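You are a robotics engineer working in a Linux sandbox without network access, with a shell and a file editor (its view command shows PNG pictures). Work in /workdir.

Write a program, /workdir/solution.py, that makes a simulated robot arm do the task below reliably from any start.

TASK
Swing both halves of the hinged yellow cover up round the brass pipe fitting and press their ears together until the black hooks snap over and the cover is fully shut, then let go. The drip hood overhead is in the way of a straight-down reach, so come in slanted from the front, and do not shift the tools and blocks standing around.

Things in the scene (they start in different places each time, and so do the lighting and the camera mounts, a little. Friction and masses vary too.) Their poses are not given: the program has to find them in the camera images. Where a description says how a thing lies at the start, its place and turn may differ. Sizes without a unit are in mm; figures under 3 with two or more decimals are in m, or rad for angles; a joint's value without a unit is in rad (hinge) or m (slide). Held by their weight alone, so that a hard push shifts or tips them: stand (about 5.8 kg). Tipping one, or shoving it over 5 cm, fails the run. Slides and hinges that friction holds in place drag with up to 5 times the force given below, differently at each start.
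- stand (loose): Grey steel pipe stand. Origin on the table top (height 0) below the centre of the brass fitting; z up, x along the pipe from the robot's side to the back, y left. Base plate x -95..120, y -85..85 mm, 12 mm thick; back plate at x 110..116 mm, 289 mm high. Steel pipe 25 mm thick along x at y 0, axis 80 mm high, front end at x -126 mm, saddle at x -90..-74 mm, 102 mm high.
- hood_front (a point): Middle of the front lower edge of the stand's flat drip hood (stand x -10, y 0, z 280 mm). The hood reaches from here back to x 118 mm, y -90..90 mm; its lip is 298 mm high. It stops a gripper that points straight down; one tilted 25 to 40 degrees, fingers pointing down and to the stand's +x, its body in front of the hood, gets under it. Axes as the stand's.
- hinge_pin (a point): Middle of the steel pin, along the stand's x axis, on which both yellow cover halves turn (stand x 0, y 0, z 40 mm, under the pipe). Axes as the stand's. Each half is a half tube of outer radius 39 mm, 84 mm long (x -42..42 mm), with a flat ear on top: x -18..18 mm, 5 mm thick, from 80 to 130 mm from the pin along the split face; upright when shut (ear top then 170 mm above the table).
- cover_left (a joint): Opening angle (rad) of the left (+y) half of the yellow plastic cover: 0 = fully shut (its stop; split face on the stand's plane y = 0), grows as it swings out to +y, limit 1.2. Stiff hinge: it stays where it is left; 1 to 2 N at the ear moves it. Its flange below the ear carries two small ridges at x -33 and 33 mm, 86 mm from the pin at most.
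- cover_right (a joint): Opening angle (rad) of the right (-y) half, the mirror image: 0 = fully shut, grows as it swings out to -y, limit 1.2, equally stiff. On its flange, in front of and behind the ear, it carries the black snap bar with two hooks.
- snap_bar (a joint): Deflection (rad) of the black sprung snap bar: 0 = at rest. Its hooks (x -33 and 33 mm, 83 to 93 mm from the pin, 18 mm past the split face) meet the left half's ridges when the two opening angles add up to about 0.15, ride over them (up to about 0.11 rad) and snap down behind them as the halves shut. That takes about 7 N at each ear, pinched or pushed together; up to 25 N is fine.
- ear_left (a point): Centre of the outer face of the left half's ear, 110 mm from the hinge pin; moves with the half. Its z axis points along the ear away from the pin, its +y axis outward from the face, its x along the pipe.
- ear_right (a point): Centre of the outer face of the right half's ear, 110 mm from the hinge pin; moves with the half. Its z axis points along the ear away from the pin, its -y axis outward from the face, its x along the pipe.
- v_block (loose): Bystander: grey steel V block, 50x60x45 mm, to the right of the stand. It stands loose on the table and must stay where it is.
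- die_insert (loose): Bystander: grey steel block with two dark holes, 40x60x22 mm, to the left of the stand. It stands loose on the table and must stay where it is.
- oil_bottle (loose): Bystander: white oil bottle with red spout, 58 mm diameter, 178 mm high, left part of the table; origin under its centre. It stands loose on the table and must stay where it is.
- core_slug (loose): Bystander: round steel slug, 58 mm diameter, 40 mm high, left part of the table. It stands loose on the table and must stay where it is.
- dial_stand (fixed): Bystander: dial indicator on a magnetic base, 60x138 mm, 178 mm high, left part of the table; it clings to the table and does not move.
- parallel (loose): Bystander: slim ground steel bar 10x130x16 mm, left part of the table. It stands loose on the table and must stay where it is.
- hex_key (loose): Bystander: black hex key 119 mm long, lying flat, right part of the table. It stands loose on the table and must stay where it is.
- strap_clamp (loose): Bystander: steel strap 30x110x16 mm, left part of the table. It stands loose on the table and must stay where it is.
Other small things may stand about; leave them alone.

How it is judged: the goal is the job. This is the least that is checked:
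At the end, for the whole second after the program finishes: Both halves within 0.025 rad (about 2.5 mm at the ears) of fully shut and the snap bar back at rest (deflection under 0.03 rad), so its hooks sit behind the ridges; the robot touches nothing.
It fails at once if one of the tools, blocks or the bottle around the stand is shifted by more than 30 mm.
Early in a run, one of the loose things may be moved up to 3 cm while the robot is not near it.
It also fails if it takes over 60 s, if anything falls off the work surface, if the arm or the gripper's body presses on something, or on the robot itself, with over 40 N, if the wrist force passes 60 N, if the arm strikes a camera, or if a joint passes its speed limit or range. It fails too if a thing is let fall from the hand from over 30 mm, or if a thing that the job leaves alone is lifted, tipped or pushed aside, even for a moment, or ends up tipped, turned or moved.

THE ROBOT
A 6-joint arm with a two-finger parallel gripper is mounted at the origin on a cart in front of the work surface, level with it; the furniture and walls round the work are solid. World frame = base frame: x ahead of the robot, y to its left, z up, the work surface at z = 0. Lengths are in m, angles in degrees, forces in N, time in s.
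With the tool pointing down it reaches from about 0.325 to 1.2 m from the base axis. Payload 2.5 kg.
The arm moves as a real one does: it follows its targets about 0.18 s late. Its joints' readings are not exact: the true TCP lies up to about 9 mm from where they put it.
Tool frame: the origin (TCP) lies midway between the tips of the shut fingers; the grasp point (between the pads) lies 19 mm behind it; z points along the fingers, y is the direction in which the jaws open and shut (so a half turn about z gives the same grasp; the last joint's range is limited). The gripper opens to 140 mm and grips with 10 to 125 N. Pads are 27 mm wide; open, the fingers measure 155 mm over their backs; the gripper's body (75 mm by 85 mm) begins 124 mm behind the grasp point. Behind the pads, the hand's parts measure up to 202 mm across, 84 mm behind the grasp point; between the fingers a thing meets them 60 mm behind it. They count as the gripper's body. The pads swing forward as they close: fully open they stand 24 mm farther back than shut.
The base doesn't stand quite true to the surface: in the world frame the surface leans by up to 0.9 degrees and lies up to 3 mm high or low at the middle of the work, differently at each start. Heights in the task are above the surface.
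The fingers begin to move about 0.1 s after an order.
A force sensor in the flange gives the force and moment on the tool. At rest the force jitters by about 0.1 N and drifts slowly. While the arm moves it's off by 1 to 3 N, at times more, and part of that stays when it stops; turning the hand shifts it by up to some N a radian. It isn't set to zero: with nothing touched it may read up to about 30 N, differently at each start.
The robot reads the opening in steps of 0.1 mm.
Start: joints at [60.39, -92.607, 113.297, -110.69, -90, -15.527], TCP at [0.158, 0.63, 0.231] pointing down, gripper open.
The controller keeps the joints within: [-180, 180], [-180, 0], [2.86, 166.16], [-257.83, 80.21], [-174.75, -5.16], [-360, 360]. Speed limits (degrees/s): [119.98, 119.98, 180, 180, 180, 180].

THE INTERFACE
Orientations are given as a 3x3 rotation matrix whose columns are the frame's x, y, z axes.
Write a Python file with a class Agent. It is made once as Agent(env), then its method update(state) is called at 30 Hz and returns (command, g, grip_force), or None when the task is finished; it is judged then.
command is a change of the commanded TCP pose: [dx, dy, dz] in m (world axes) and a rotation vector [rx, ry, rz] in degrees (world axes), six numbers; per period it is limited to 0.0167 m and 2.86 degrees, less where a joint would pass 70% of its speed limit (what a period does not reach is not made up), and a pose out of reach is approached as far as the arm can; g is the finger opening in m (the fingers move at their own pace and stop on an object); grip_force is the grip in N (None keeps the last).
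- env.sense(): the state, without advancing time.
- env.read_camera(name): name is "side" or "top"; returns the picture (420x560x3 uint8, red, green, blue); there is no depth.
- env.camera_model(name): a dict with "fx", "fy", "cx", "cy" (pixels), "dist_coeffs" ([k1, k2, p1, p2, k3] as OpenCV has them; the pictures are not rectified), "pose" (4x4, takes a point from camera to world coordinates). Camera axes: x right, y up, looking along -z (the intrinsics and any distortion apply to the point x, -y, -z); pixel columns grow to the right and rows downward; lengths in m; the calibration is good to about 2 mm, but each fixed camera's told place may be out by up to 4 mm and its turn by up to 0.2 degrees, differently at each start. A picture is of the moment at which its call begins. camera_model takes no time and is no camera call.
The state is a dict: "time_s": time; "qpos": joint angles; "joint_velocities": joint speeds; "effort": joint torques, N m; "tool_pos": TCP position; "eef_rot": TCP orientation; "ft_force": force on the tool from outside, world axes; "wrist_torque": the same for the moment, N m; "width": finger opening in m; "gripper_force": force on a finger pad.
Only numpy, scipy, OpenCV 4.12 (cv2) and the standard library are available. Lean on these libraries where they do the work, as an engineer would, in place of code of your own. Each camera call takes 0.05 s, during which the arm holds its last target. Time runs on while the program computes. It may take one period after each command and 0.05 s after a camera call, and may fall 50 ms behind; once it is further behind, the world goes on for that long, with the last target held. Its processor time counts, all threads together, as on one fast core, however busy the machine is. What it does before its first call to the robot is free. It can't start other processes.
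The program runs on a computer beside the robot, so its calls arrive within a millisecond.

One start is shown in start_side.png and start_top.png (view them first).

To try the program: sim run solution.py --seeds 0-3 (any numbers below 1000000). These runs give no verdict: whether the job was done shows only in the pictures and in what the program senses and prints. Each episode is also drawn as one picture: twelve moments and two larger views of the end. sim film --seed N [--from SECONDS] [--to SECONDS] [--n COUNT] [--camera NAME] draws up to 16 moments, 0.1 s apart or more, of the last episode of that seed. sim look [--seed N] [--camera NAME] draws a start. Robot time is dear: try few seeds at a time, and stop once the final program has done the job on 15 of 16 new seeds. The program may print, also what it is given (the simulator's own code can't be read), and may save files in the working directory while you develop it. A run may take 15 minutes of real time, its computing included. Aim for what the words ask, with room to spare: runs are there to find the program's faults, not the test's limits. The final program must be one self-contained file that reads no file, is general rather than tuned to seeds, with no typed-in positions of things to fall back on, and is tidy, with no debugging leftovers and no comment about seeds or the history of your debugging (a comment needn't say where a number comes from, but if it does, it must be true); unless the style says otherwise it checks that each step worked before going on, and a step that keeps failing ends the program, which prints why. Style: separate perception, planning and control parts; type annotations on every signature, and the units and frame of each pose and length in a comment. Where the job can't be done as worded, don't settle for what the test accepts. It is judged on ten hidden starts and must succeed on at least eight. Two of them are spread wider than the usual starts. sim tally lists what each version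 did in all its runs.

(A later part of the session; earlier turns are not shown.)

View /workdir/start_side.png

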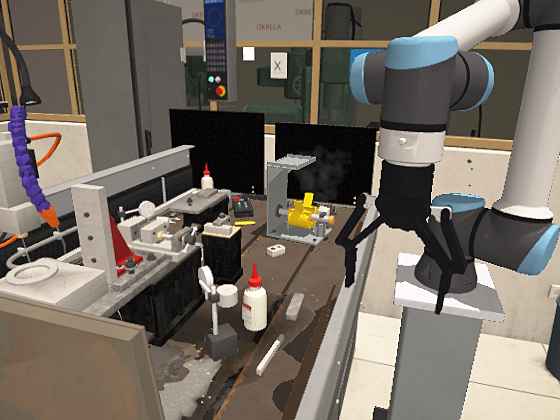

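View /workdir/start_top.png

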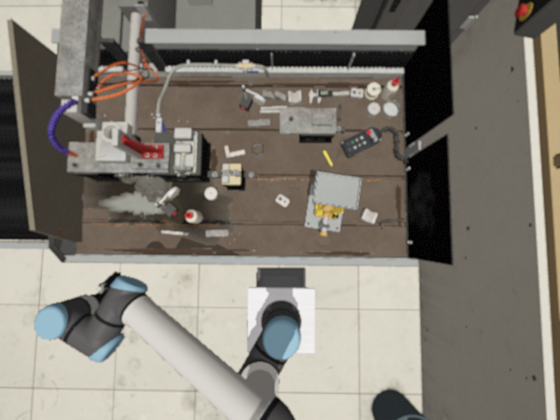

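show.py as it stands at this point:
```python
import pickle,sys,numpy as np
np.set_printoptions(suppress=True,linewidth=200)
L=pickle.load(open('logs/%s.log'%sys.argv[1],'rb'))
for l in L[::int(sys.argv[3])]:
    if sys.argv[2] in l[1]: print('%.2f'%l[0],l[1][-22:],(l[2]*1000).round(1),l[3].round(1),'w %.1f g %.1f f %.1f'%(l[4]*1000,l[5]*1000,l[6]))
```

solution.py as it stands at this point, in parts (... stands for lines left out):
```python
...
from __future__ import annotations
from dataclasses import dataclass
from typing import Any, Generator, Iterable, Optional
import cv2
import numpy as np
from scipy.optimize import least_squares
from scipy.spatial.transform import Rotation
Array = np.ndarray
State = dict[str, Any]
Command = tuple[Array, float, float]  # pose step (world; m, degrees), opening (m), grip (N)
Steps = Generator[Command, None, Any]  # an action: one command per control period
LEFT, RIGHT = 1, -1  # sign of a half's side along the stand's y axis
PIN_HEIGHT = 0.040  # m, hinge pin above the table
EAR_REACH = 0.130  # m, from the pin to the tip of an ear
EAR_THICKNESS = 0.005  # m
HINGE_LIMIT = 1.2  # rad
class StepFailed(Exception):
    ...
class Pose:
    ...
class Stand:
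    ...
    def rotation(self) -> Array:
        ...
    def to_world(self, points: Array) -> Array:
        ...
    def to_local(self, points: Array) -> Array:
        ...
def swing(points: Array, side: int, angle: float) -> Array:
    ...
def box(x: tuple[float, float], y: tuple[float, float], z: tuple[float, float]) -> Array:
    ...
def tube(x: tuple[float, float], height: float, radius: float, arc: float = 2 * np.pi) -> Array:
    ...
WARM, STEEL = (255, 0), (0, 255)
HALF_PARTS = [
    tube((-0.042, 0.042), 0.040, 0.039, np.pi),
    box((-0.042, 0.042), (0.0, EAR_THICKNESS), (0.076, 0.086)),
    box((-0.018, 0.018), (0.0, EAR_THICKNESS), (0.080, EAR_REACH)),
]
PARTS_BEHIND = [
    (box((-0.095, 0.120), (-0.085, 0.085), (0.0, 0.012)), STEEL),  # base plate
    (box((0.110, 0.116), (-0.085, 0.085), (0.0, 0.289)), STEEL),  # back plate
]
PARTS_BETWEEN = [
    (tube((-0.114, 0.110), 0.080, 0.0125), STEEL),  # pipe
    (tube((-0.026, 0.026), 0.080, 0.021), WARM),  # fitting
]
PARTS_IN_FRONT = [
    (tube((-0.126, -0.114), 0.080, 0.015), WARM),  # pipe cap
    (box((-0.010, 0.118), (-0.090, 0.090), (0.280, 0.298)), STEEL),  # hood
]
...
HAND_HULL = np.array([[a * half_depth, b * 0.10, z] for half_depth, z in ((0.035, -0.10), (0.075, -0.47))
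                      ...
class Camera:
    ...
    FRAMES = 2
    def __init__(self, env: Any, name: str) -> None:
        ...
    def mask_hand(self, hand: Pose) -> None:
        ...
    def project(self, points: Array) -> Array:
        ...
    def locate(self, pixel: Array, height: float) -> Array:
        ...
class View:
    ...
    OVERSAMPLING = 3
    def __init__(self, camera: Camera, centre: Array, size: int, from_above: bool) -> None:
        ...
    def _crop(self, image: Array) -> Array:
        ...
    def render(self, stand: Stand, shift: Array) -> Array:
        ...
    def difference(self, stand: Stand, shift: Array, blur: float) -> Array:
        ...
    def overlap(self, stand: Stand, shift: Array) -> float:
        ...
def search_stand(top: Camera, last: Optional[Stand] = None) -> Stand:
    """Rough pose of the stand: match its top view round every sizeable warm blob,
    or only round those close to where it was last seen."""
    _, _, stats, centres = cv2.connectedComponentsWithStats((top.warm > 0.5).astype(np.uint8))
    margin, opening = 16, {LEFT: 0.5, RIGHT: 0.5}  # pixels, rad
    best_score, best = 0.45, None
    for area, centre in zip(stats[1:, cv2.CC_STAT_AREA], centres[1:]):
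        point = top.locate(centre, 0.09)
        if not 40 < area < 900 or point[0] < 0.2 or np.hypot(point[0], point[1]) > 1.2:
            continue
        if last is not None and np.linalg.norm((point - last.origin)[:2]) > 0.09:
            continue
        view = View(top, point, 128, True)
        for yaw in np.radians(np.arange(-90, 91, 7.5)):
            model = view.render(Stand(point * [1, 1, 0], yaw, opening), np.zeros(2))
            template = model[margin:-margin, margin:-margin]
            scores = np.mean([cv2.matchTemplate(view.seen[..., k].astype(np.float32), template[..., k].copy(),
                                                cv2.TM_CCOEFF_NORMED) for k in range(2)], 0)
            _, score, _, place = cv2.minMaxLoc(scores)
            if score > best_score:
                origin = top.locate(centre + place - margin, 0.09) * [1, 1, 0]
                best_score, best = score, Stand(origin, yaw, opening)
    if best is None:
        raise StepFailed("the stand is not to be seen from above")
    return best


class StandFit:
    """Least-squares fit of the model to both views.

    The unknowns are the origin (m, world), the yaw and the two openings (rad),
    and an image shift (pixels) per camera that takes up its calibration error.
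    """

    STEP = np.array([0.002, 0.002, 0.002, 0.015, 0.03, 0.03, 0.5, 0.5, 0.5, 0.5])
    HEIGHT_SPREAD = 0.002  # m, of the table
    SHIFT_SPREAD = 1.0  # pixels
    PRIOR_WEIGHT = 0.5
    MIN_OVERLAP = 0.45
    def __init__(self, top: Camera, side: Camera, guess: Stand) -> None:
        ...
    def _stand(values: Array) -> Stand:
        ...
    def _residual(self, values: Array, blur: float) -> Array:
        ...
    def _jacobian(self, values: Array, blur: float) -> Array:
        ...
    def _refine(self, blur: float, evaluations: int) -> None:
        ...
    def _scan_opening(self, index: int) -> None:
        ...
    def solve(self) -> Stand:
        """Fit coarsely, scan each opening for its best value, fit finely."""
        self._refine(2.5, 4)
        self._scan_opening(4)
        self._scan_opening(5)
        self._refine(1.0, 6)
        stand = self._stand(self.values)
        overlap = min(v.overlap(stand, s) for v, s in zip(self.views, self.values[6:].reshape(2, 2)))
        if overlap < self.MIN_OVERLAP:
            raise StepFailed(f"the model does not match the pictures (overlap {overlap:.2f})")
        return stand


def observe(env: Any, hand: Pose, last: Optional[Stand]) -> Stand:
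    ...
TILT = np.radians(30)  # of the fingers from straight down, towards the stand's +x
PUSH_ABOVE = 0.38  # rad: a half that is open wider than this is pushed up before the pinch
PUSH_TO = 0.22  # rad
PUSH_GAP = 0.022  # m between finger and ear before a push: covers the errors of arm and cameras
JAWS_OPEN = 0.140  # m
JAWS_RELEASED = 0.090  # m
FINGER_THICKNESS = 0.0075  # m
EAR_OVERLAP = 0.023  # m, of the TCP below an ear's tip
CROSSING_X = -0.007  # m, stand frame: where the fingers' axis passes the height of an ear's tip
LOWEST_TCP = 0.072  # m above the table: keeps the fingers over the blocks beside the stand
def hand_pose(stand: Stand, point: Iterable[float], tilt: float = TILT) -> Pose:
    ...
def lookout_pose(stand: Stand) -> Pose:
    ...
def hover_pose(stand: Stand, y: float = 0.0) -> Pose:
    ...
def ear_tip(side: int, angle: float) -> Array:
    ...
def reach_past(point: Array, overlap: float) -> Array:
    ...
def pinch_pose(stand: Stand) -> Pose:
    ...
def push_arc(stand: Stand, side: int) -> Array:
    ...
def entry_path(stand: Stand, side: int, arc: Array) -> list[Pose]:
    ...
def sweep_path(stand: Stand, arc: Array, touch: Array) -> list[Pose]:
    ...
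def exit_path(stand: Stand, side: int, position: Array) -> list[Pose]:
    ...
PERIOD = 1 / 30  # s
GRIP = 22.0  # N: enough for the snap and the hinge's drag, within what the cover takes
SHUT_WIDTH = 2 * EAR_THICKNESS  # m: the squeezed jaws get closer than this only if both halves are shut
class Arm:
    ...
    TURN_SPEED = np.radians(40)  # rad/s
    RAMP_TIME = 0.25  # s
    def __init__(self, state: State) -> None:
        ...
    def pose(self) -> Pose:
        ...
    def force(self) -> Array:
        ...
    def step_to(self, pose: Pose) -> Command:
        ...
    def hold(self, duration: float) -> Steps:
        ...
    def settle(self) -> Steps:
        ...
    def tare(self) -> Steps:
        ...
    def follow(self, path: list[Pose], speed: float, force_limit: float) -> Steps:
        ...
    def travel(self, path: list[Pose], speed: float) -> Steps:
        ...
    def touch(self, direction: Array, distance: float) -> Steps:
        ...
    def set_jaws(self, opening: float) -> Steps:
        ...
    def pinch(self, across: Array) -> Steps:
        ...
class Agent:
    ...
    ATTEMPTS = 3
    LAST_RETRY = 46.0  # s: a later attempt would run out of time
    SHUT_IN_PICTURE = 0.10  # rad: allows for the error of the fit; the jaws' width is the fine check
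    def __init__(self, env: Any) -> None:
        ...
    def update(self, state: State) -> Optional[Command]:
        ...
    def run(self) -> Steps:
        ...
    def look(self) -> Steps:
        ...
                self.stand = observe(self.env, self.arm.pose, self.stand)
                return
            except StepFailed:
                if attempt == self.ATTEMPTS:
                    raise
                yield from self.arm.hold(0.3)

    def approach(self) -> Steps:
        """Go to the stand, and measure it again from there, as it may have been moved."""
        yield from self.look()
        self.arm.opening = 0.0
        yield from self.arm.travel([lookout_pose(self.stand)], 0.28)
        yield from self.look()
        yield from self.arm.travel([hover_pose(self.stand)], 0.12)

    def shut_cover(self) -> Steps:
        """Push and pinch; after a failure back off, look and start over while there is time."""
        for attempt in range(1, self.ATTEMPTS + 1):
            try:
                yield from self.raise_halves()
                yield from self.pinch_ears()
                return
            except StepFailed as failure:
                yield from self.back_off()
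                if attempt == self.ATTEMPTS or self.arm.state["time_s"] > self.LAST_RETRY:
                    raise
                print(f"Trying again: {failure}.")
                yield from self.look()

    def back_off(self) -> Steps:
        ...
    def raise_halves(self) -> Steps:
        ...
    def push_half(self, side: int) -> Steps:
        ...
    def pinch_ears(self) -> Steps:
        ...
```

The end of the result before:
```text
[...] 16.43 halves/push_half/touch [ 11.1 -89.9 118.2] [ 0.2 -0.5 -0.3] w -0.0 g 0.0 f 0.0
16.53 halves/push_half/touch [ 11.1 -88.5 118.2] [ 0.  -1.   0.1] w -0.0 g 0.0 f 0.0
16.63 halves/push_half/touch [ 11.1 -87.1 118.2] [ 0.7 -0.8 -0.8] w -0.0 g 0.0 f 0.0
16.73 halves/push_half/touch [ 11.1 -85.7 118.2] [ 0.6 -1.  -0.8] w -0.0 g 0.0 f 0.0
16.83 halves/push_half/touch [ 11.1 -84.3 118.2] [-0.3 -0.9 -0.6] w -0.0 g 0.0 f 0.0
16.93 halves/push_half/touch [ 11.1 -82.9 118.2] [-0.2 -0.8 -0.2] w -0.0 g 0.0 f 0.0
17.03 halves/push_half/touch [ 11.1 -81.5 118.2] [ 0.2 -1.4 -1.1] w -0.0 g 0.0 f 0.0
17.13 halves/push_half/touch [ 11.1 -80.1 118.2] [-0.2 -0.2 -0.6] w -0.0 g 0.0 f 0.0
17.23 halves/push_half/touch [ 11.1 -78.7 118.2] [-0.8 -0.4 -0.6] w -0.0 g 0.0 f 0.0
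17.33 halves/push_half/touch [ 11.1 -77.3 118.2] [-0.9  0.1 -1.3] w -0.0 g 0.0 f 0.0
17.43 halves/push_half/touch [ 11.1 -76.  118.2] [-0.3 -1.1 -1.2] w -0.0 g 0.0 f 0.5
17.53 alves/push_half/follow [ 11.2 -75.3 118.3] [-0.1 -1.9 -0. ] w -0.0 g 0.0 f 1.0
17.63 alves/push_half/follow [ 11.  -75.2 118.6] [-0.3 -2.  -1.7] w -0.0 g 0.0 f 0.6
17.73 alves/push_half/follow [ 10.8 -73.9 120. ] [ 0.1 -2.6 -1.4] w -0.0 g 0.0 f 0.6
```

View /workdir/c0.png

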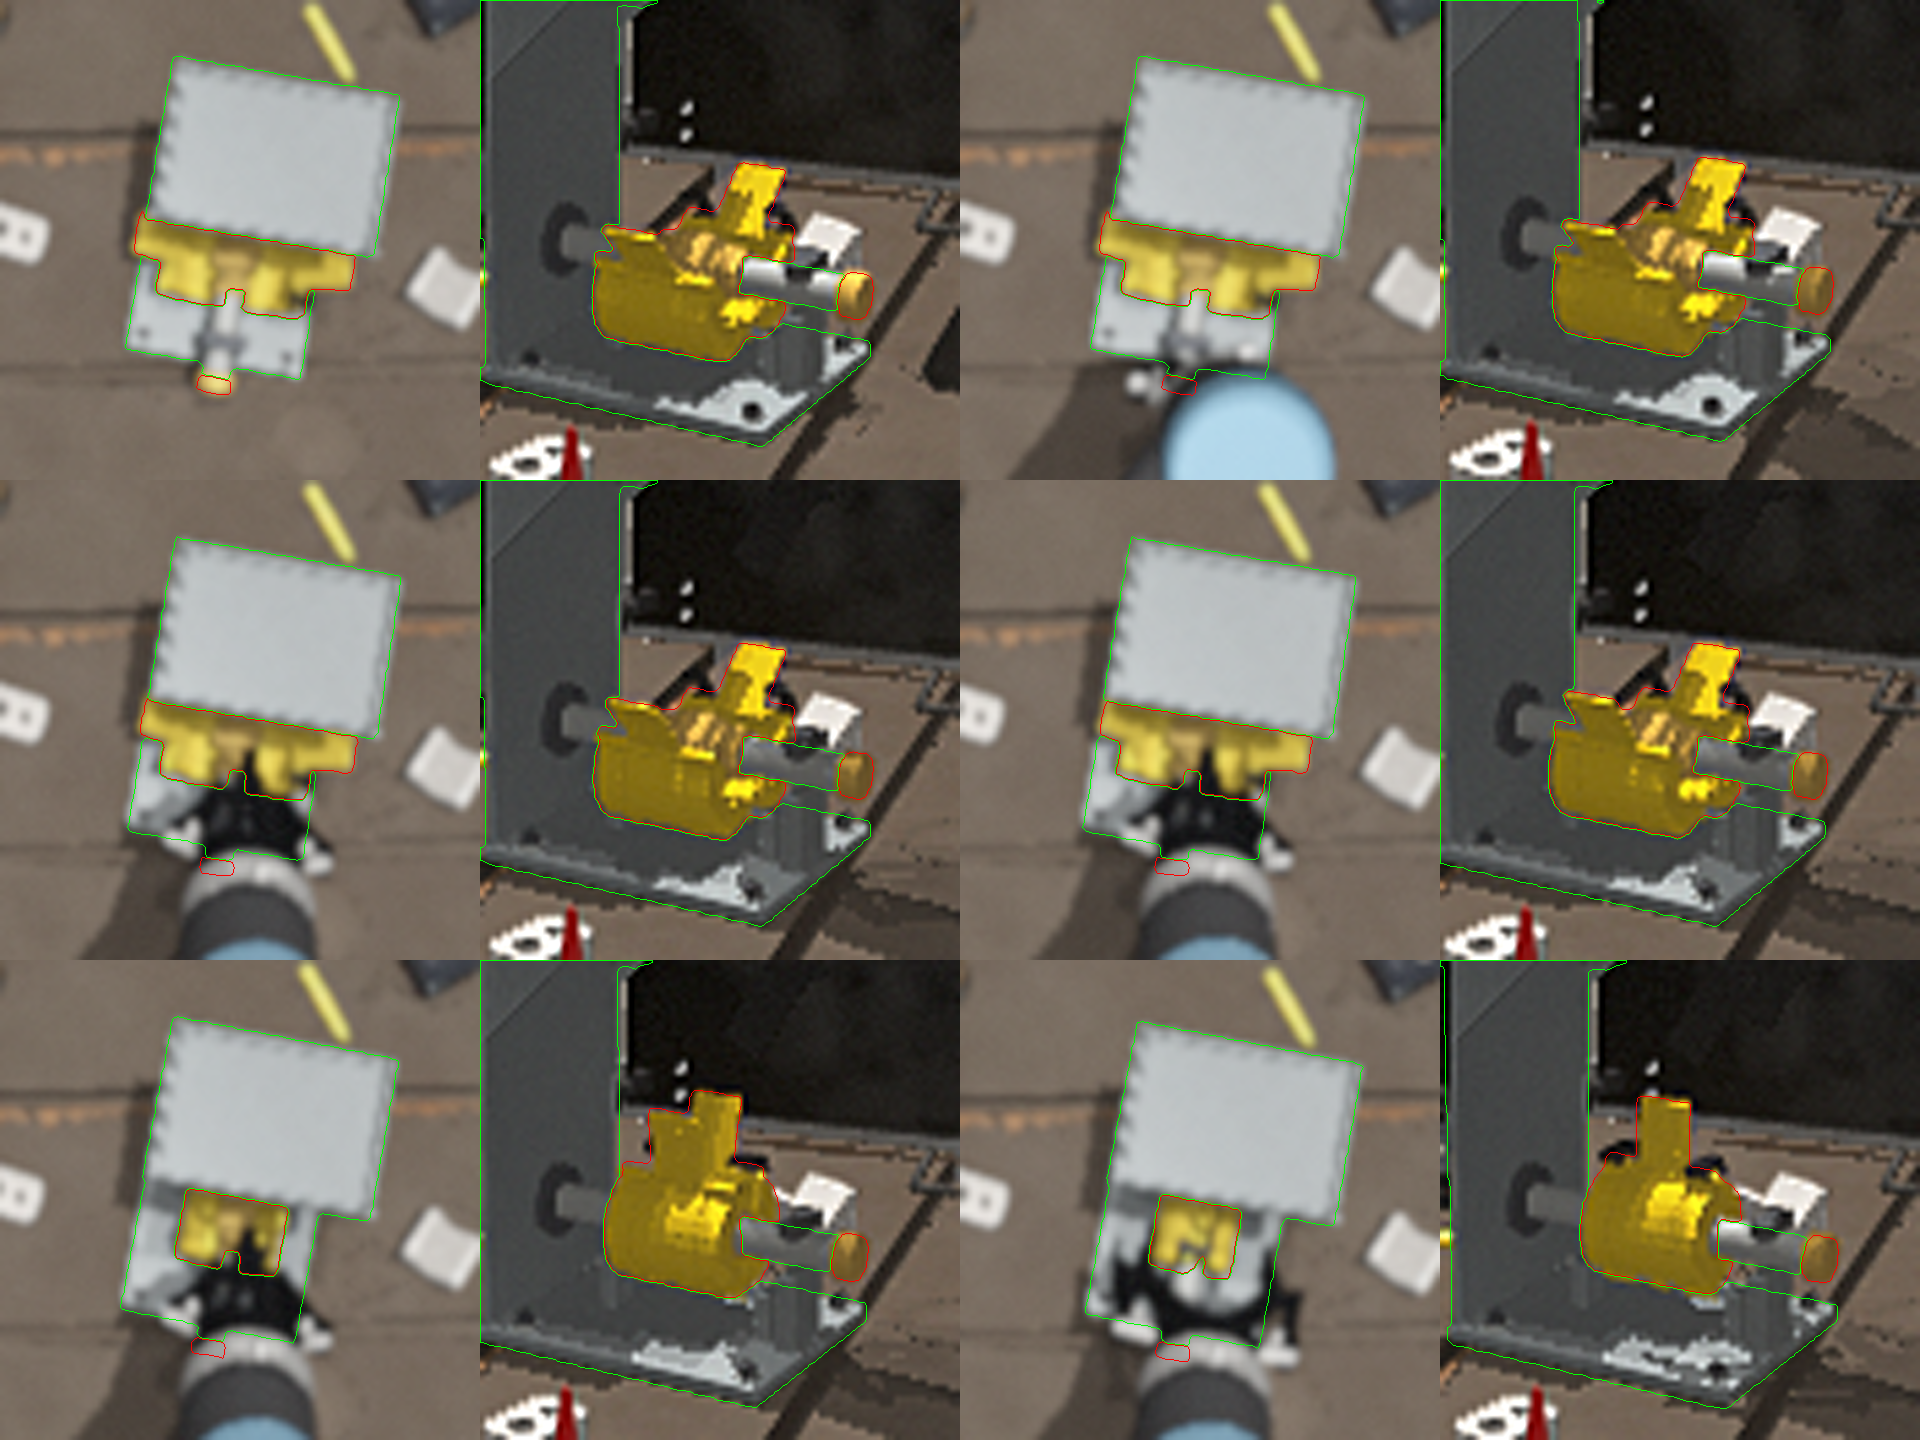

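```bash
cd /workdir; cat > st.py <<'E'
import pickle,glob,cv2,numpy as np,re
cv2.setNumThreads(1)
src=open('solution.py').read().replace("            if score > best_score:","            SC.append((score,*point[:2]))\n            if score > best_score:")
import types,sys; H=types.ModuleType('H'); sys.modules['H']=H; H.SC=[]; exec(src,H.__dict__)
class Env:
    def __init__(s,d,g): s.d=d;s.i=0;s.g=np.array(g)
    def camera_model(s,n): return s.d[n+'_m']
    def read_camera(s,n): s.i+=1; return np.clip(s.d[n][s.i%len(s.d[n])]*s.g,0,255).astype(np.uint8)
for f in sorted(glob.glob('data/*.pkl'))[::int(sys.argv[1])]+sorted(glob.glob('logs/*_[23].pkl'))[2:]:
    d=pickle.load(open(f,'rb'));o=[]
    for g in([1,1,1],[.6,.6,.6],[1.25,1.25,1.25],[1.06,1,.88],[.94,1,1.12]):
        e=Env(d,g);top,side=H.Camera(e,'top'),H.Camera(e,'side');H.SC.clear()
        if 'hand' in d: top.mask_hand(H.Pose(d['hand'][0],H.Rotation.from_matrix(d['hand'][1])))
        try:
            s=H.search_stand(top);sc=np.array(H.SC);far=np.linalg.norm(sc[:,1:]-s.origin[:2],axis=1)>.16
            F=H.StandFit(top,side,s)
            try: F.solve()
            except H.StepFailed: o.append('FAIL')
            if g==[1,1,1]: v0=F.values
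            dv=F.values-v0
            o.append('%.2f/%.2f ov%.2f/%.2f d%.0f,%.2f'%(sc[:,0].max(),sc[far,0].max() if far.any() else 0,*[v.overlap(F._stand(F.values),x) for v,x in zip(F.views,F.values[6:].reshape(2,2))],np.linalg.norm(dv[:2])*1000,np.abs(dv[3:6]).max()))
        except H.StepFailed: o.append('NOTFOUND')
    print(f[-12:],' | '.join(o))
E
OMP_NUM_THREADS=1 python st.py 1
```

```text
data/p00.pkl 0.86/0.20 ov0.76/0.92 d0,0.00 | 0.86/0.17 ov0.73/0.92 d0,0.01 | 0.86/0.20 ov0.75/0.92 d0,0.00 | 0.84/0.18 ov0.55/0.76 d1,0.01 | 0.85/0.18 ov0.70/0.92 d1,0.01
data/p01.pkl 0.86/0.17 ov0.77/0.82 d0,0.00 | 0.86/0.16 ov0.77/0.82 d1,0.00 | 0.86/0.16 ov0.78/0.82 d1,0.01 | 0.86/0.18 ov0.77/0.80 d3,0.01 | 0.84/0.15 ov0.71/0.82 d1,0.00
data/p02.pkl 0.85/0.22 ov0.73/0.91 d0,0.00 | 0.86/0.22 ov0.71/0.91 d0,0.00 | 0.86/0.22 ov0.74/0.91 d1,0.00 | 0.86/0.24 ov0.73/0.88 d1,0.01 | 0.85/0.00 ov0.65/0.90 d1,0.01
data/p03.pkl 0.87/0.17 ov0.81/0.86 d0,0.00 | 0.88/0.19 ov0.80/0.87 d1,0.00 | 0.87/0.17 ov0.81/0.87 d0,0.00 | 0.86/0.18 ov0.74/0.85 d3,0.01 | 0.87/0.00 ov0.76/0.86 d0,0.01
data/p04.pkl 0.83/0.20 ov0.81/0.86 d0,0.00 | 0.84/0.21 ov0.82/0.86 d2,0.00 | 0.82/0.20 ov0.81/0.86 d1,0.00 | 0.81/0.21 ov0.72/0.68 d1,0.01 | 0.83/0.00 ov0.80/0.86 d1,0.01
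data/p05.pkl 0.84/0.22 ov0.82/0.88 d0,0.00 | 0.84/0.23 ov0.81/0.87 d1,0.00 | 0.83/0.22 ov0.82/0.88 d1,0.00 | 0.83/0.21 ov0.72/0.80 d0,0.01 | 0.82/0.00 ov0.73/0.87 d2,0.00
data/p06.pkl 0.85/0.16 ov0.74/0.89 d0,0.00 | 0.85/0.00 ov0.72/0.89 d1,0.00 | 0.85/0.18 ov0.75/0.89 d1,0.00 | 0.85/0.19 ov0.77/0.88 d2,0.01 | 0.83/0.00 ov0.66/0.88 d1,0.02
data/p07.pkl 0.83/0.21 ov0.77/0.89 d0,0.00 | 0.83/0.22 ov0.76/0.90 d1,0.00 | 0.82/0.21 ov0.77/0.88 d1,0.00 | 0.82/0.22 ov0.73/0.81 d2,0.01 | 0.83/0.00 ov0.74/0.89 d1,0.01
data/p08.pkl 0.86/0.22 ov0.79/0.88 d0,0.00 | 0.87/0.22 ov0.79/0.90 d3,0.00 | 0.86/0.22 ov0.80/0.87 d1,0.01 | 0.85/0.24 ov0.54/0.54 d2,0.00 | 0.86/0.00 ov0.74/0.90 d3,0.01
data/p09.pkl 0.86/0.23 ov0.80/0.90 d0,0.00 | 0.87/0.23 ov0.80/0.89 d0,0.00 | 0.85/0.23 ov0.81/0.90 d0,0.00 | 0.84/0.22 ov0.73/0.85 d0,0.01 | 0.87/0.00 ov0.79/0.89 d1,0.00
data/p10.pkl 0.92/0.00 ov0.86/0.88 d0,0.00 | 0.93/0.00 ov0.84/0.88 d2,0.01 | 0.92/0.00 ov0.87/0.88 d1,0.00 | 0.92/0.00 ov0.85/0.69 d1,0.01 | 0.91/0.00 ov0.76/0.87 d1,0.01
data/p11.pkl 0.89/0.16 ov0.78/0.87 d0,0.00 | 0.89/0.17 ov0.76/0.87 d1,0.01 | 0.89/0.16 ov0.78/0.86 d2,0.00 | 0.89/0.16 ov0.74/0.76 d2,0.01 | 0.88/0.16 ov0.70/0.86 d2,0.01
0.3859_2.pkl 0.71/0.23 ov0.69/0.90 d0,0.00 | 0.71/0.24 ov0.69/0.91 d0,0.00 | 0.71/0.23 ov0.70/0.90 d0,0.00 | 0.71/0.23 ov0.63/0.85 d1,0.01 | 0.72/0.00 ov0.70/0.90 d0,0.01
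0.3859_3.pkl 0.65/0.23 ov0.63/0.89 d0,0.00 | 0.66/0.24 ov0.63/0.89 d1,0.01 | 0.65/0.23 ov0.63/0.88 d1,0.00 | 0.66/0.24 ov0.56/0.83 d1,0.03 | 0.67/0.00 ov0.70/0.89 d1,0.02
0.3926_2.pkl 0.60/0.18 ov0.64/0.86 d0,0.00 | 0.59/0.19 ov0.64/0.86 d1,0.01 | 0.62/0.18 ov0.64/0.86 d1,0.00 | 0.59/0.19 ov0.62/0.83 d1,0.00 | 0.60/0.17 ov0.58/0.86 d1,0.00
0.3926_3.pkl 0.57/0.19 ov0.61/0.85 d0,0.00 | 0.56/0.18 ov0.63/0.85 d1,0.03 | 0.59/0.19 ov0.62/0.85 d1,0.00 | 0.56/0.20 ov0.60/0.81 d3,0.00 | 0.58/0.17 ov0.62/0.86 d0,0.04
0.3949_2.pkl 0.71/0.20 ov0.57/0.90 d0,0.00 | 0.71/0.00 ov0.57/0.90 d1,0.01 | 0.71/0.22 ov0.59/0.90 d1,0.01 | 0.72/0.23 ov0.62/0.89 d1,0.01 | 0.69/0.00 ov0.48/0.90 d1,0.01
0.3949_3.pkl 0.69/0.20 ov0.68/0.87 d0,0.00 | 0.69/0.00 ov0.68/0.87 d1,0.01 | 0.69/0.22 ov0.70/0.87 d0,0.00 | 0.68/0.23 ov0.64/0.85 d0,0.01 | 0.69/0.00 ov0.73/0.87 d1,0.01
0.4093_2.pkl 0.72/0.22 ov0.84/0.88 d0,0.00 | 0.72/0.23 ov0.84/0.88 d1,0.01 | 0.71/0.22 ov0.84/0.88 d1,0.00 | 0.71/0.21 ov0.67/0.80 d2,0.01 | 0.70/0.00 ov0.76/0.88 d0,0.01
0.4093_3.pkl 0.69/0.22 ov0.86/0.89 d0,0.00 | 0.69/0.23 ov0.86/0.89 d1,0.01 | 0.69/0.22 ov0.87/0.89 d1,0.00 | 0.68/0.21 ov0.67/0.78 d1,0.01 | 0.68/0.00 ov0.81/0.89 d1,0.01
```

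```bash
cd /workdir; python - <<'E'
s=open('solution.py').read()
def rep(a,b):
    global s
    assert s.count(a)==1,(a,s.count(a)); s=s.replace(a,b)
rep("best_score, best = 0.45, None","best_score, best = 0.36, None  # least correlation that counts as a match")
rep("MIN_OVERLAP = 0.45","MIN_OVERLAP = 0.55")
rep("overlap = min(v.overlap(stand, s) for v, s in zip(self.views, self.values[6:].reshape(2, 2)))","overlap = np.mean([v.overlap(stand, s) for v, s in zip(self.views, self.values[6:].reshape(2, 2))])")
a=s.index("    def approach"); b=s.index("    def shut_cover")
s=s[:a]+'''    def approach(self) -> Steps:
        """Go to the stand, measuring it at each stop, as it may have been moved meanwhile.

        The open hand can hide the cover from the side at first, so the first look is from above only.
        """
        self.stand = search_stand(Camera(self.env, "top"))
        self.arm.opening = 0.0
        yield from self.arm.travel([lookout_pose(self.stand)], 0.28)
        yield from self.look()
        yield from self.arm.travel([hover_pose(self.stand)], 0.12)
        yield from self.look()

'''+s[b:]
open('solution.py','w').write(s)
h=open('hooks.py').read()
open('bias.py','w').write('''
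_hp=hand_pose
def hand_pose(stand,point,tilt=TILT): return _hp(stand,np.array(point,float)+BIAS,tilt)
''')
E
(cat solution.py hooks.py bias.py; echo "BIAS=np.array([0.006,0.008,-0.007])") > dev.py; sim run dev.py --seeds 5
python show.py 0.3705 pinch_ears/pinch 4
(cat solution.py hooks.py bias.py; echo "BIAS=np.array([-0.007,-0.006,0.007])") > dev.py; sim run dev.py --seeds 6
python show.py 0.3949 pinch_ears/pinch 4
```

```text
seed 5: ran (34.94 s, 1.21 s of it while the program computed)
  peaks (forces smoothed over 0.04 s; joint_speed as a share of its limit): {'wrist_N': 22.62, 'joint_speed': 0.37}
  printed:
    look t=3.7  fit [0.56, -0.116, -0.001, -0.351, 0.829, 0.891, -0.692, 0.656, -0.619, 0.377] [0.83, 0.86]
    look t=5.8  fit [0.56, -0.115, -0.001, -0.35, 0.831, 0.895, -0.403, 0.523, -0.654, 0.252] [0.81, 0.86]
    look t=22.6  fit [0.559, -0.114, -0.001, -0.38, 0.321, 0.151, -0.476, 0.511, -0.163, 0.417] [0.64, 0.89]
    look t=33.0  fit [0.557, -0.111, -0.001, -0.383, -0.042, -0.026, -0.048, 0.075, -0.48, 0.543] [0.62, 0.88]
    Done: the cover is shut and latched.
    log 0.3705 widths [8.8]
    peaks {'travel/follow': 6.7, 'travel/settle/hold': 6.1, 'raise_halves/push_half/follow': 12.6, 'raise_halves/push_half/hold': 6.1, 'pinch_ears/set_jaws': 10.3, 'pinch_ears/pinch': 22.8} q2min -127 q3max 151
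seed 5 drawn, picture: /workdir/pics/film_21_5.png
1 run
25.64 pinch_ears/pinch [ 12.2   8.  140.1] [ 0.2 -0.   0.1] w 139.9 g 138.7 f 0.0
25.77 pinch_ears/pinch [ 12.3   8.  140. ] [-0.  -0.2  0.3] w 138.7 g 133.3 f 0.0
25.91 pinch_ears/pinch [ 12.3   8.  140. ] [-0.1 -0.  -0.1] w 133.5 g 128.0 f 0.0
26.04 pinch_ears/pinch [ 12.3   8.  140. ] [-0.2 -0.   0. ] w 128.1 g 122.7 f 0.0
26.18 pinch_ears/pinch [ 12.3   8.  140. ] [-0.  -0.3  0.1] w 122.8 g 117.3 f 0.0
26.31 pinch_ears/pinch [ 12.3   8.  140. ] [-0.2 -0.2 -0.3] w 117.4 g 112.0 f 0.0
26.44 pinch_ears/pinch [ 12.3   8.  140. ] [ 0.  -0.1 -0.1] w 112.2 g 106.7 f 0.0
26.57 pinch_ears/pinch [ 12.3   8.  140. ] [-0.1  0.1  0.2] w 106.8 g 101.3 f 0.0
26.71 pinch_ears/pinch [ 12.3   8.  140. ] [-0.2 -0.   0. ] w 101.5 g 96.0 f 0.0
26.84 pinch_ears/pinch [ 12.3   8.  140. ] [0.1 0.1 0.1] w 96.1 g 90.7 f 0.0
26.98 pinch_ears/pinch [ 12.3   8.  140. ] [-0.3 -0.   0.2] w 90.8 g 85.3 f 0.0
27.11 pinch_ears/pinch [ 12.3   8.  140. ] [ 0.1  0.2 -0.1] w 85.5 g 80.0 f 0.0
27.24 pinch_ears/pinch [ 12.4   8.4 140.2] [-3.4  6.   5.6] w 80.2 g 75.4 f 3.2
27.38 pinch_ears/pinch [ 12.6   8.6 140.4] [-2.7  5.9  5.4] w 75.6 g 71.4 f 3.2
27.51 pinch_ears/pinch [ 12.6   9.1 140.5] [-2.1  5.8  5.6] w 71.7 g 67.3 f 3.1
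27.64 pinch_ears/pinch [ 12.7   9.5 140.6] [-5.7  0.9  8.8] w 67.6 g 62.6 f 5.4
27.77 pinch_ears/pinch [ 12.8   9.8 140.8] [-4.1  0.7  8.7] w 63.0 g 57.3 f 5.2
27.91 pinch_ears/pinch [ 12.9   9.9 140.9] [-3.1  0.4  8.4] w 57.6 g 51.9 f 5.1
28.04 pinch_ears/pinch [ 13.    9.9 140.9] [-2.8  0.6  8.6] w 52.3 g 46.6 f 5.0
28.18 pinch_ears/pinch [ 13.    9.9 140.9] [-2.4  1.   7.9] w 46.9 g 41.3 f 4.8
28.31 pinch_ears/pinch [ 13.    9.9 140.9] [-1.9  0.7  7.7] w 41.5 g 38.1 f 4.7
28.44 pinch_ears/pinch [ 13.    9.9 140.9] [-2.5  0.6  8.7] w 38.4 g 35.7 f 4.7
28.57 pinch_ears/pinch [ 13.    9.9 140.9] [-2.1  0.6  8. ] w 36.0 g 33.3 f 4.6
28.71 pinch_ears/pinch [ 13.    9.9 140.9] [-2.1  0.8  8.2] w 33.6 g 30.9 f 4.6
28.84 pinch_ears/pinch [ 13.    9.9 140.9] [-1.9  0.5  8.1] w 31.2 g 28.5 f 4.5
28.98 pinch_ears/pinch [ 13.    9.9 140.9] [-2.1  0.6  8.1] w 28.8 g 26.1 f 4.5
29.11 pinch_ears/pinch [ 13.    9.9 141.1] [-6.9 -1.5 12.2] w 26.5 g 23.7 f 8.5
29.24 pinch_ears/pinch [ 13.1   9.3 141.2] [-9.7 -8.8 14.4] w 24.3 g 22.1 f 12.9
29.38 pinch_ears/pinch [ 13.1   8.5 141.2] [-10.2 -12.1  14.9] w 22.6 g 21.9 f 12.8
29.51 pinch_ears/pinch [ 13.1   8.  141.2] [-8.9 -2.5 14.9] w 22.3 g 20.2 f 9.7
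29.64 pinch_ears/pinch [ 13.1   7.2 141.2] [-7.7 -5.5 12.8] w 20.7 g 18.0 f 7.6
29.77 pinch_ears/pinch [ 13.1   6.3 141.2] [ -9.1 -12.6  12.5] w 18.3 g 17.1 f 7.6
29.91 pinch_ears/pinch [ 13.1   5.6 141.2] [-5.8 -6.3 12.1] w 17.4 g 16.3 f 6.6
30.04 pinch_ears/pinch [ 13.    4.9 141. ] [ 1.1 -3.9  3.8] w 16.5 g 13.9 f 2.0
30.18 pinch_ears/pinch [ 13.   4. 141.] [ 0.3 -7.9  6.2] w 14.2 g 12.1 f 5.1
30.31 pinch_ears/pinch [ 13.    3.2 141. ] [-0.9 -8.5  6.7] w 12.4 g 11.2 f 7.1
30.44 pinch_ears/pinch [ 13.    2.7 141. ] [-0.4 -3.7  7.6] w 11.5 g 9.2 f 6.9
30.57 pinch_ears/pinch [ 13.1   2.  141. ] [-1.6 -2.6  9. ] w 9.8 g 6.8 f 14.1
30.71 pinch_ears/pinch [ 13.1   1.9 141.1] [-2.6 -0.8 10. ] w 8.8 g 4.4 f 21.4
30.84 pinch_ears/pinch [ 13.1   1.8 141.1] [-2.5  0.   9.8] w 8.8 g 2.0 f 21.4
30.98 pinch_ears/pinch [ 13.1   1.8 141.1] [-2.4  0.6  9.6] w 8.8 g 0.0 f 21.4
seed 6: ran (33.67 s, 1.24 s of it while the program computed)
  peaks (forces smoothed over 0.04 s; joint_speed as a share of its limit): {'wrist_N': 19.06, 'joint_speed': 0.41}
  printed:
    look t=3.9  fit [0.55, -0.137, 0.0, -0.268, 0.826, 0.534, -0.298, -0.531, 0.171, -0.179] [0.73, 0.89]
    look t=5.9  fit [0.551, -0.137, -0.0, -0.266, 0.828, 0.537, -0.429, -0.204, 0.347, -0.197] [0.71, 0.89]
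    look t=21.2  fit [0.55, -0.137, 0.0, -0.262, 0.2, 0.222, -0.076, -0.24, 0.256, -0.172] [0.54, 0.9]
    look t=31.7  fit [0.55, -0.136, 0.0, -0.261, -0.056, -0.027, 0.143, -0.306, 0.096, 0.043] [0.64, 0.87]
    Done: the cover is shut and latched.
    log 0.3949 widths [8.1]
    peaks {'travel/follow': 6.4, 'travel/settle/hold': 6.8, 'travel/settle': 6.7, 'travel/tare': 5.4, 'raise_halves/push_half/follow': 8.9, 'pinch_ears/set_jaws': 9.9, 'pinch_ears/pinch': 19.0} q2min -133 q3max 149
seed 6 drawn, picture: /workdir/pics/film_22_6.png
1 run
24.33 pinch_ears/pinch [ -0.7  -6.  154. ] [ 0.2 -0.1 -0. ] w 139.9 g 136.0 f 0.0
24.47 pinch_ears/pinch [ -0.7  -6.  154. ] [ 0.4 -0.3 -0. ] w 136.2 g 130.7 f 0.0
24.60 pinch_ears/pinch [ -0.7  -6.  154. ] [ 0.1 -0.3 -0.3] w 130.8 g 125.3 f 0.0
24.73 pinch_ears/pinch [ -0.7  -6.  154. ] [0.3 0.  0.1] w 125.5 g 120.0 f 0.0
24.87 pinch_ears/pinch [ -0.7  -6.  154. ] [ 0.4 -0.5 -0.3] w 120.1 g 114.7 f 0.0
25.00 pinch_ears/pinch [ -0.7  -6.  154. ] [ 0.3 -0.5 -0. ] w 114.7 g 109.3 f 0.0
25.13 pinch_ears/pinch [ -0.7  -6.  154. ] [0.3 0.1 0.2] w 109.5 g 104.0 f 0.0
25.27 pinch_ears/pinch [ -0.7  -6.  154. ] [ 0.2 -0.3  0.2] w 104.1 g 98.7 f 0.0
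25.40 pinch_ears/pinch [ -0.7  -6.  154. ] [0.1 0.  0.2] w 98.8 g 93.3 f 0.0
25.53 pinch_ears/pinch [ -0.7  -6.  154. ] [ 0.2 -0.1  0.2] w 93.4 g 88.0 f 0.0
25.67 pinch_ears/pinch [ -0.7  -6.  154. ] [0.1 0.1 0.3] w 88.2 g 82.7 f 0.0
25.80 pinch_ears/pinch [ -0.7  -5.9 154.1] [-0.8  2.2  1.9] w 82.8 g 77.3 f 0.9
25.93 pinch_ears/pinch [ -0.6  -5.9 154.1] [-0.3  1.9  1.6] w 77.5 g 72.0 f 0.9
26.07 pinch_ears/pinch [ -0.6  -5.9 154.1] [-0.5  1.6  1.9] w 72.1 g 66.7 f 0.9
26.20 pinch_ears/pinch [ -0.6  -5.9 154.1] [-0.2  1.7  1.8] w 66.9 g 61.3 f 0.8
26.33 pinch_ears/pinch [ -0.7  -5.9 154.1] [-0.1  1.6  1.6] w 61.5 g 56.0 f 0.8
26.47 pinch_ears/pinch [ -0.7  -5.9 154.1] [0.1 1.5 1.7] w 56.1 g 50.7 f 0.8
26.60 pinch_ears/pinch [ -0.5  -6.1 154.3] [-1.2 -0.6  3.3] w 50.8 g 45.3 f 1.8
26.73 pinch_ears/pinch [ -0.5  -6.1 154.3] [-0.9 -0.6  3.4] w 45.6 g 40.0 f 1.7
26.87 pinch_ears/pinch [ -0.5  -6.1 154.4] [-0.7 -0.4  3.6] w 40.2 g 37.6 f 1.7
27.00 pinch_ears/pinch [ -0.5  -6.1 154.4] [-0.9 -0.4  3.1] w 37.8 g 35.2 f 1.7
27.13 pinch_ears/pinch [ -0.5  -6.1 154.4] [-0.5 -0.5  3.5] w 35.4 g 32.8 f 1.6
27.27 pinch_ears/pinch [ -0.5  -6.1 154.4] [-1.  -0.5  3.6] w 33.0 g 30.4 f 1.6
27.40 pinch_ears/pinch [ -0.4  -5.9 154.4] [-3.2  4.8  6.6] w 30.6 g 28.1 f 4.1
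27.53 pinch_ears/pinch [ -0.4  -5.3 154.4] [-5.6 10.7 10. ] w 28.3 g 27.1 f 7.0
27.67 pinch_ears/pinch [ -0.4  -4.8 154.5] [-6.4  7.2 10.2] w 27.4 g 26.2 f 8.5
27.80 pinch_ears/pinch [ -0.4  -4.1 154.6] [-7.3  4.2  9.3] w 26.5 g 24.0 f 7.9
27.93 pinch_ears/pinch [ -0.4  -3.2 154.6] [-8.6  7.  11.3] w 24.4 g 22.1 f 9.2
28.07 pinch_ears/pinch [ -0.4  -2.5 154.6] [-10.2   9.7  12.9] w 22.5 g 21.1 f 10.1
28.20 pinch_ears/pinch [ -0.4  -1.7 154.6] [-9.1  6.6 11.7] w 21.4 g 19.9 f 8.0
28.33 pinch_ears/pinch [ -0.4  -0.9 154.6] [-6.1  6.5  9. ] w 20.1 g 18.0 f 5.0
28.47 pinch_ears/pinch [ -0.4  -0.  154.5] [-5.   7.7  7.9] w 18.3 g 16.5 f 4.3
28.60 pinch_ears/pinch [ -0.4   0.8 154.5] [-3.8  6.6  6.4] w 16.6 g 15.0 f 3.5
28.73 pinch_ears/pinch [ -0.4   1.6 154.4] [-3.1  6.1  5.1] w 15.1 g 13.3 f 3.3
28.87 pinch_ears/pinch [ -0.4   2.4 154.4] [-3.4  7.7  7. ] w 13.5 g 11.8 f 4.0
29.00 pinch_ears/pinch [ -0.4   3.1 154.4] [-4.4  6.3  6.7] w 12.0 g 10.4 f 4.3
29.13 pinch_ears/pinch [ -0.4   3.8 154.4] [-3.9  5.4  6.7] w 10.7 g 8.5 f 4.4
29.27 pinch_ears/pinch [ -0.4   4.1 154.5] [-5.6  0.   7.6] w 9.0 g 6.1 f 14.6
29.40 pinch_ears/pinch [ -0.4   4.2 154.6] [-6.4 -2.2  7.4] w 8.1 g 3.7 f 21.4
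29.53 pinch_ears/pinch [ -0.4   4.2 154.6] [-6.1 -2.7  7.4] w 8.1 g 1.3 f 21.4
29.67 pinch_ears/pinch [ -0.4   4.2 154.6] [-5.9 -1.5  7.3] w 8.1 g 0.0 f 21.4
```

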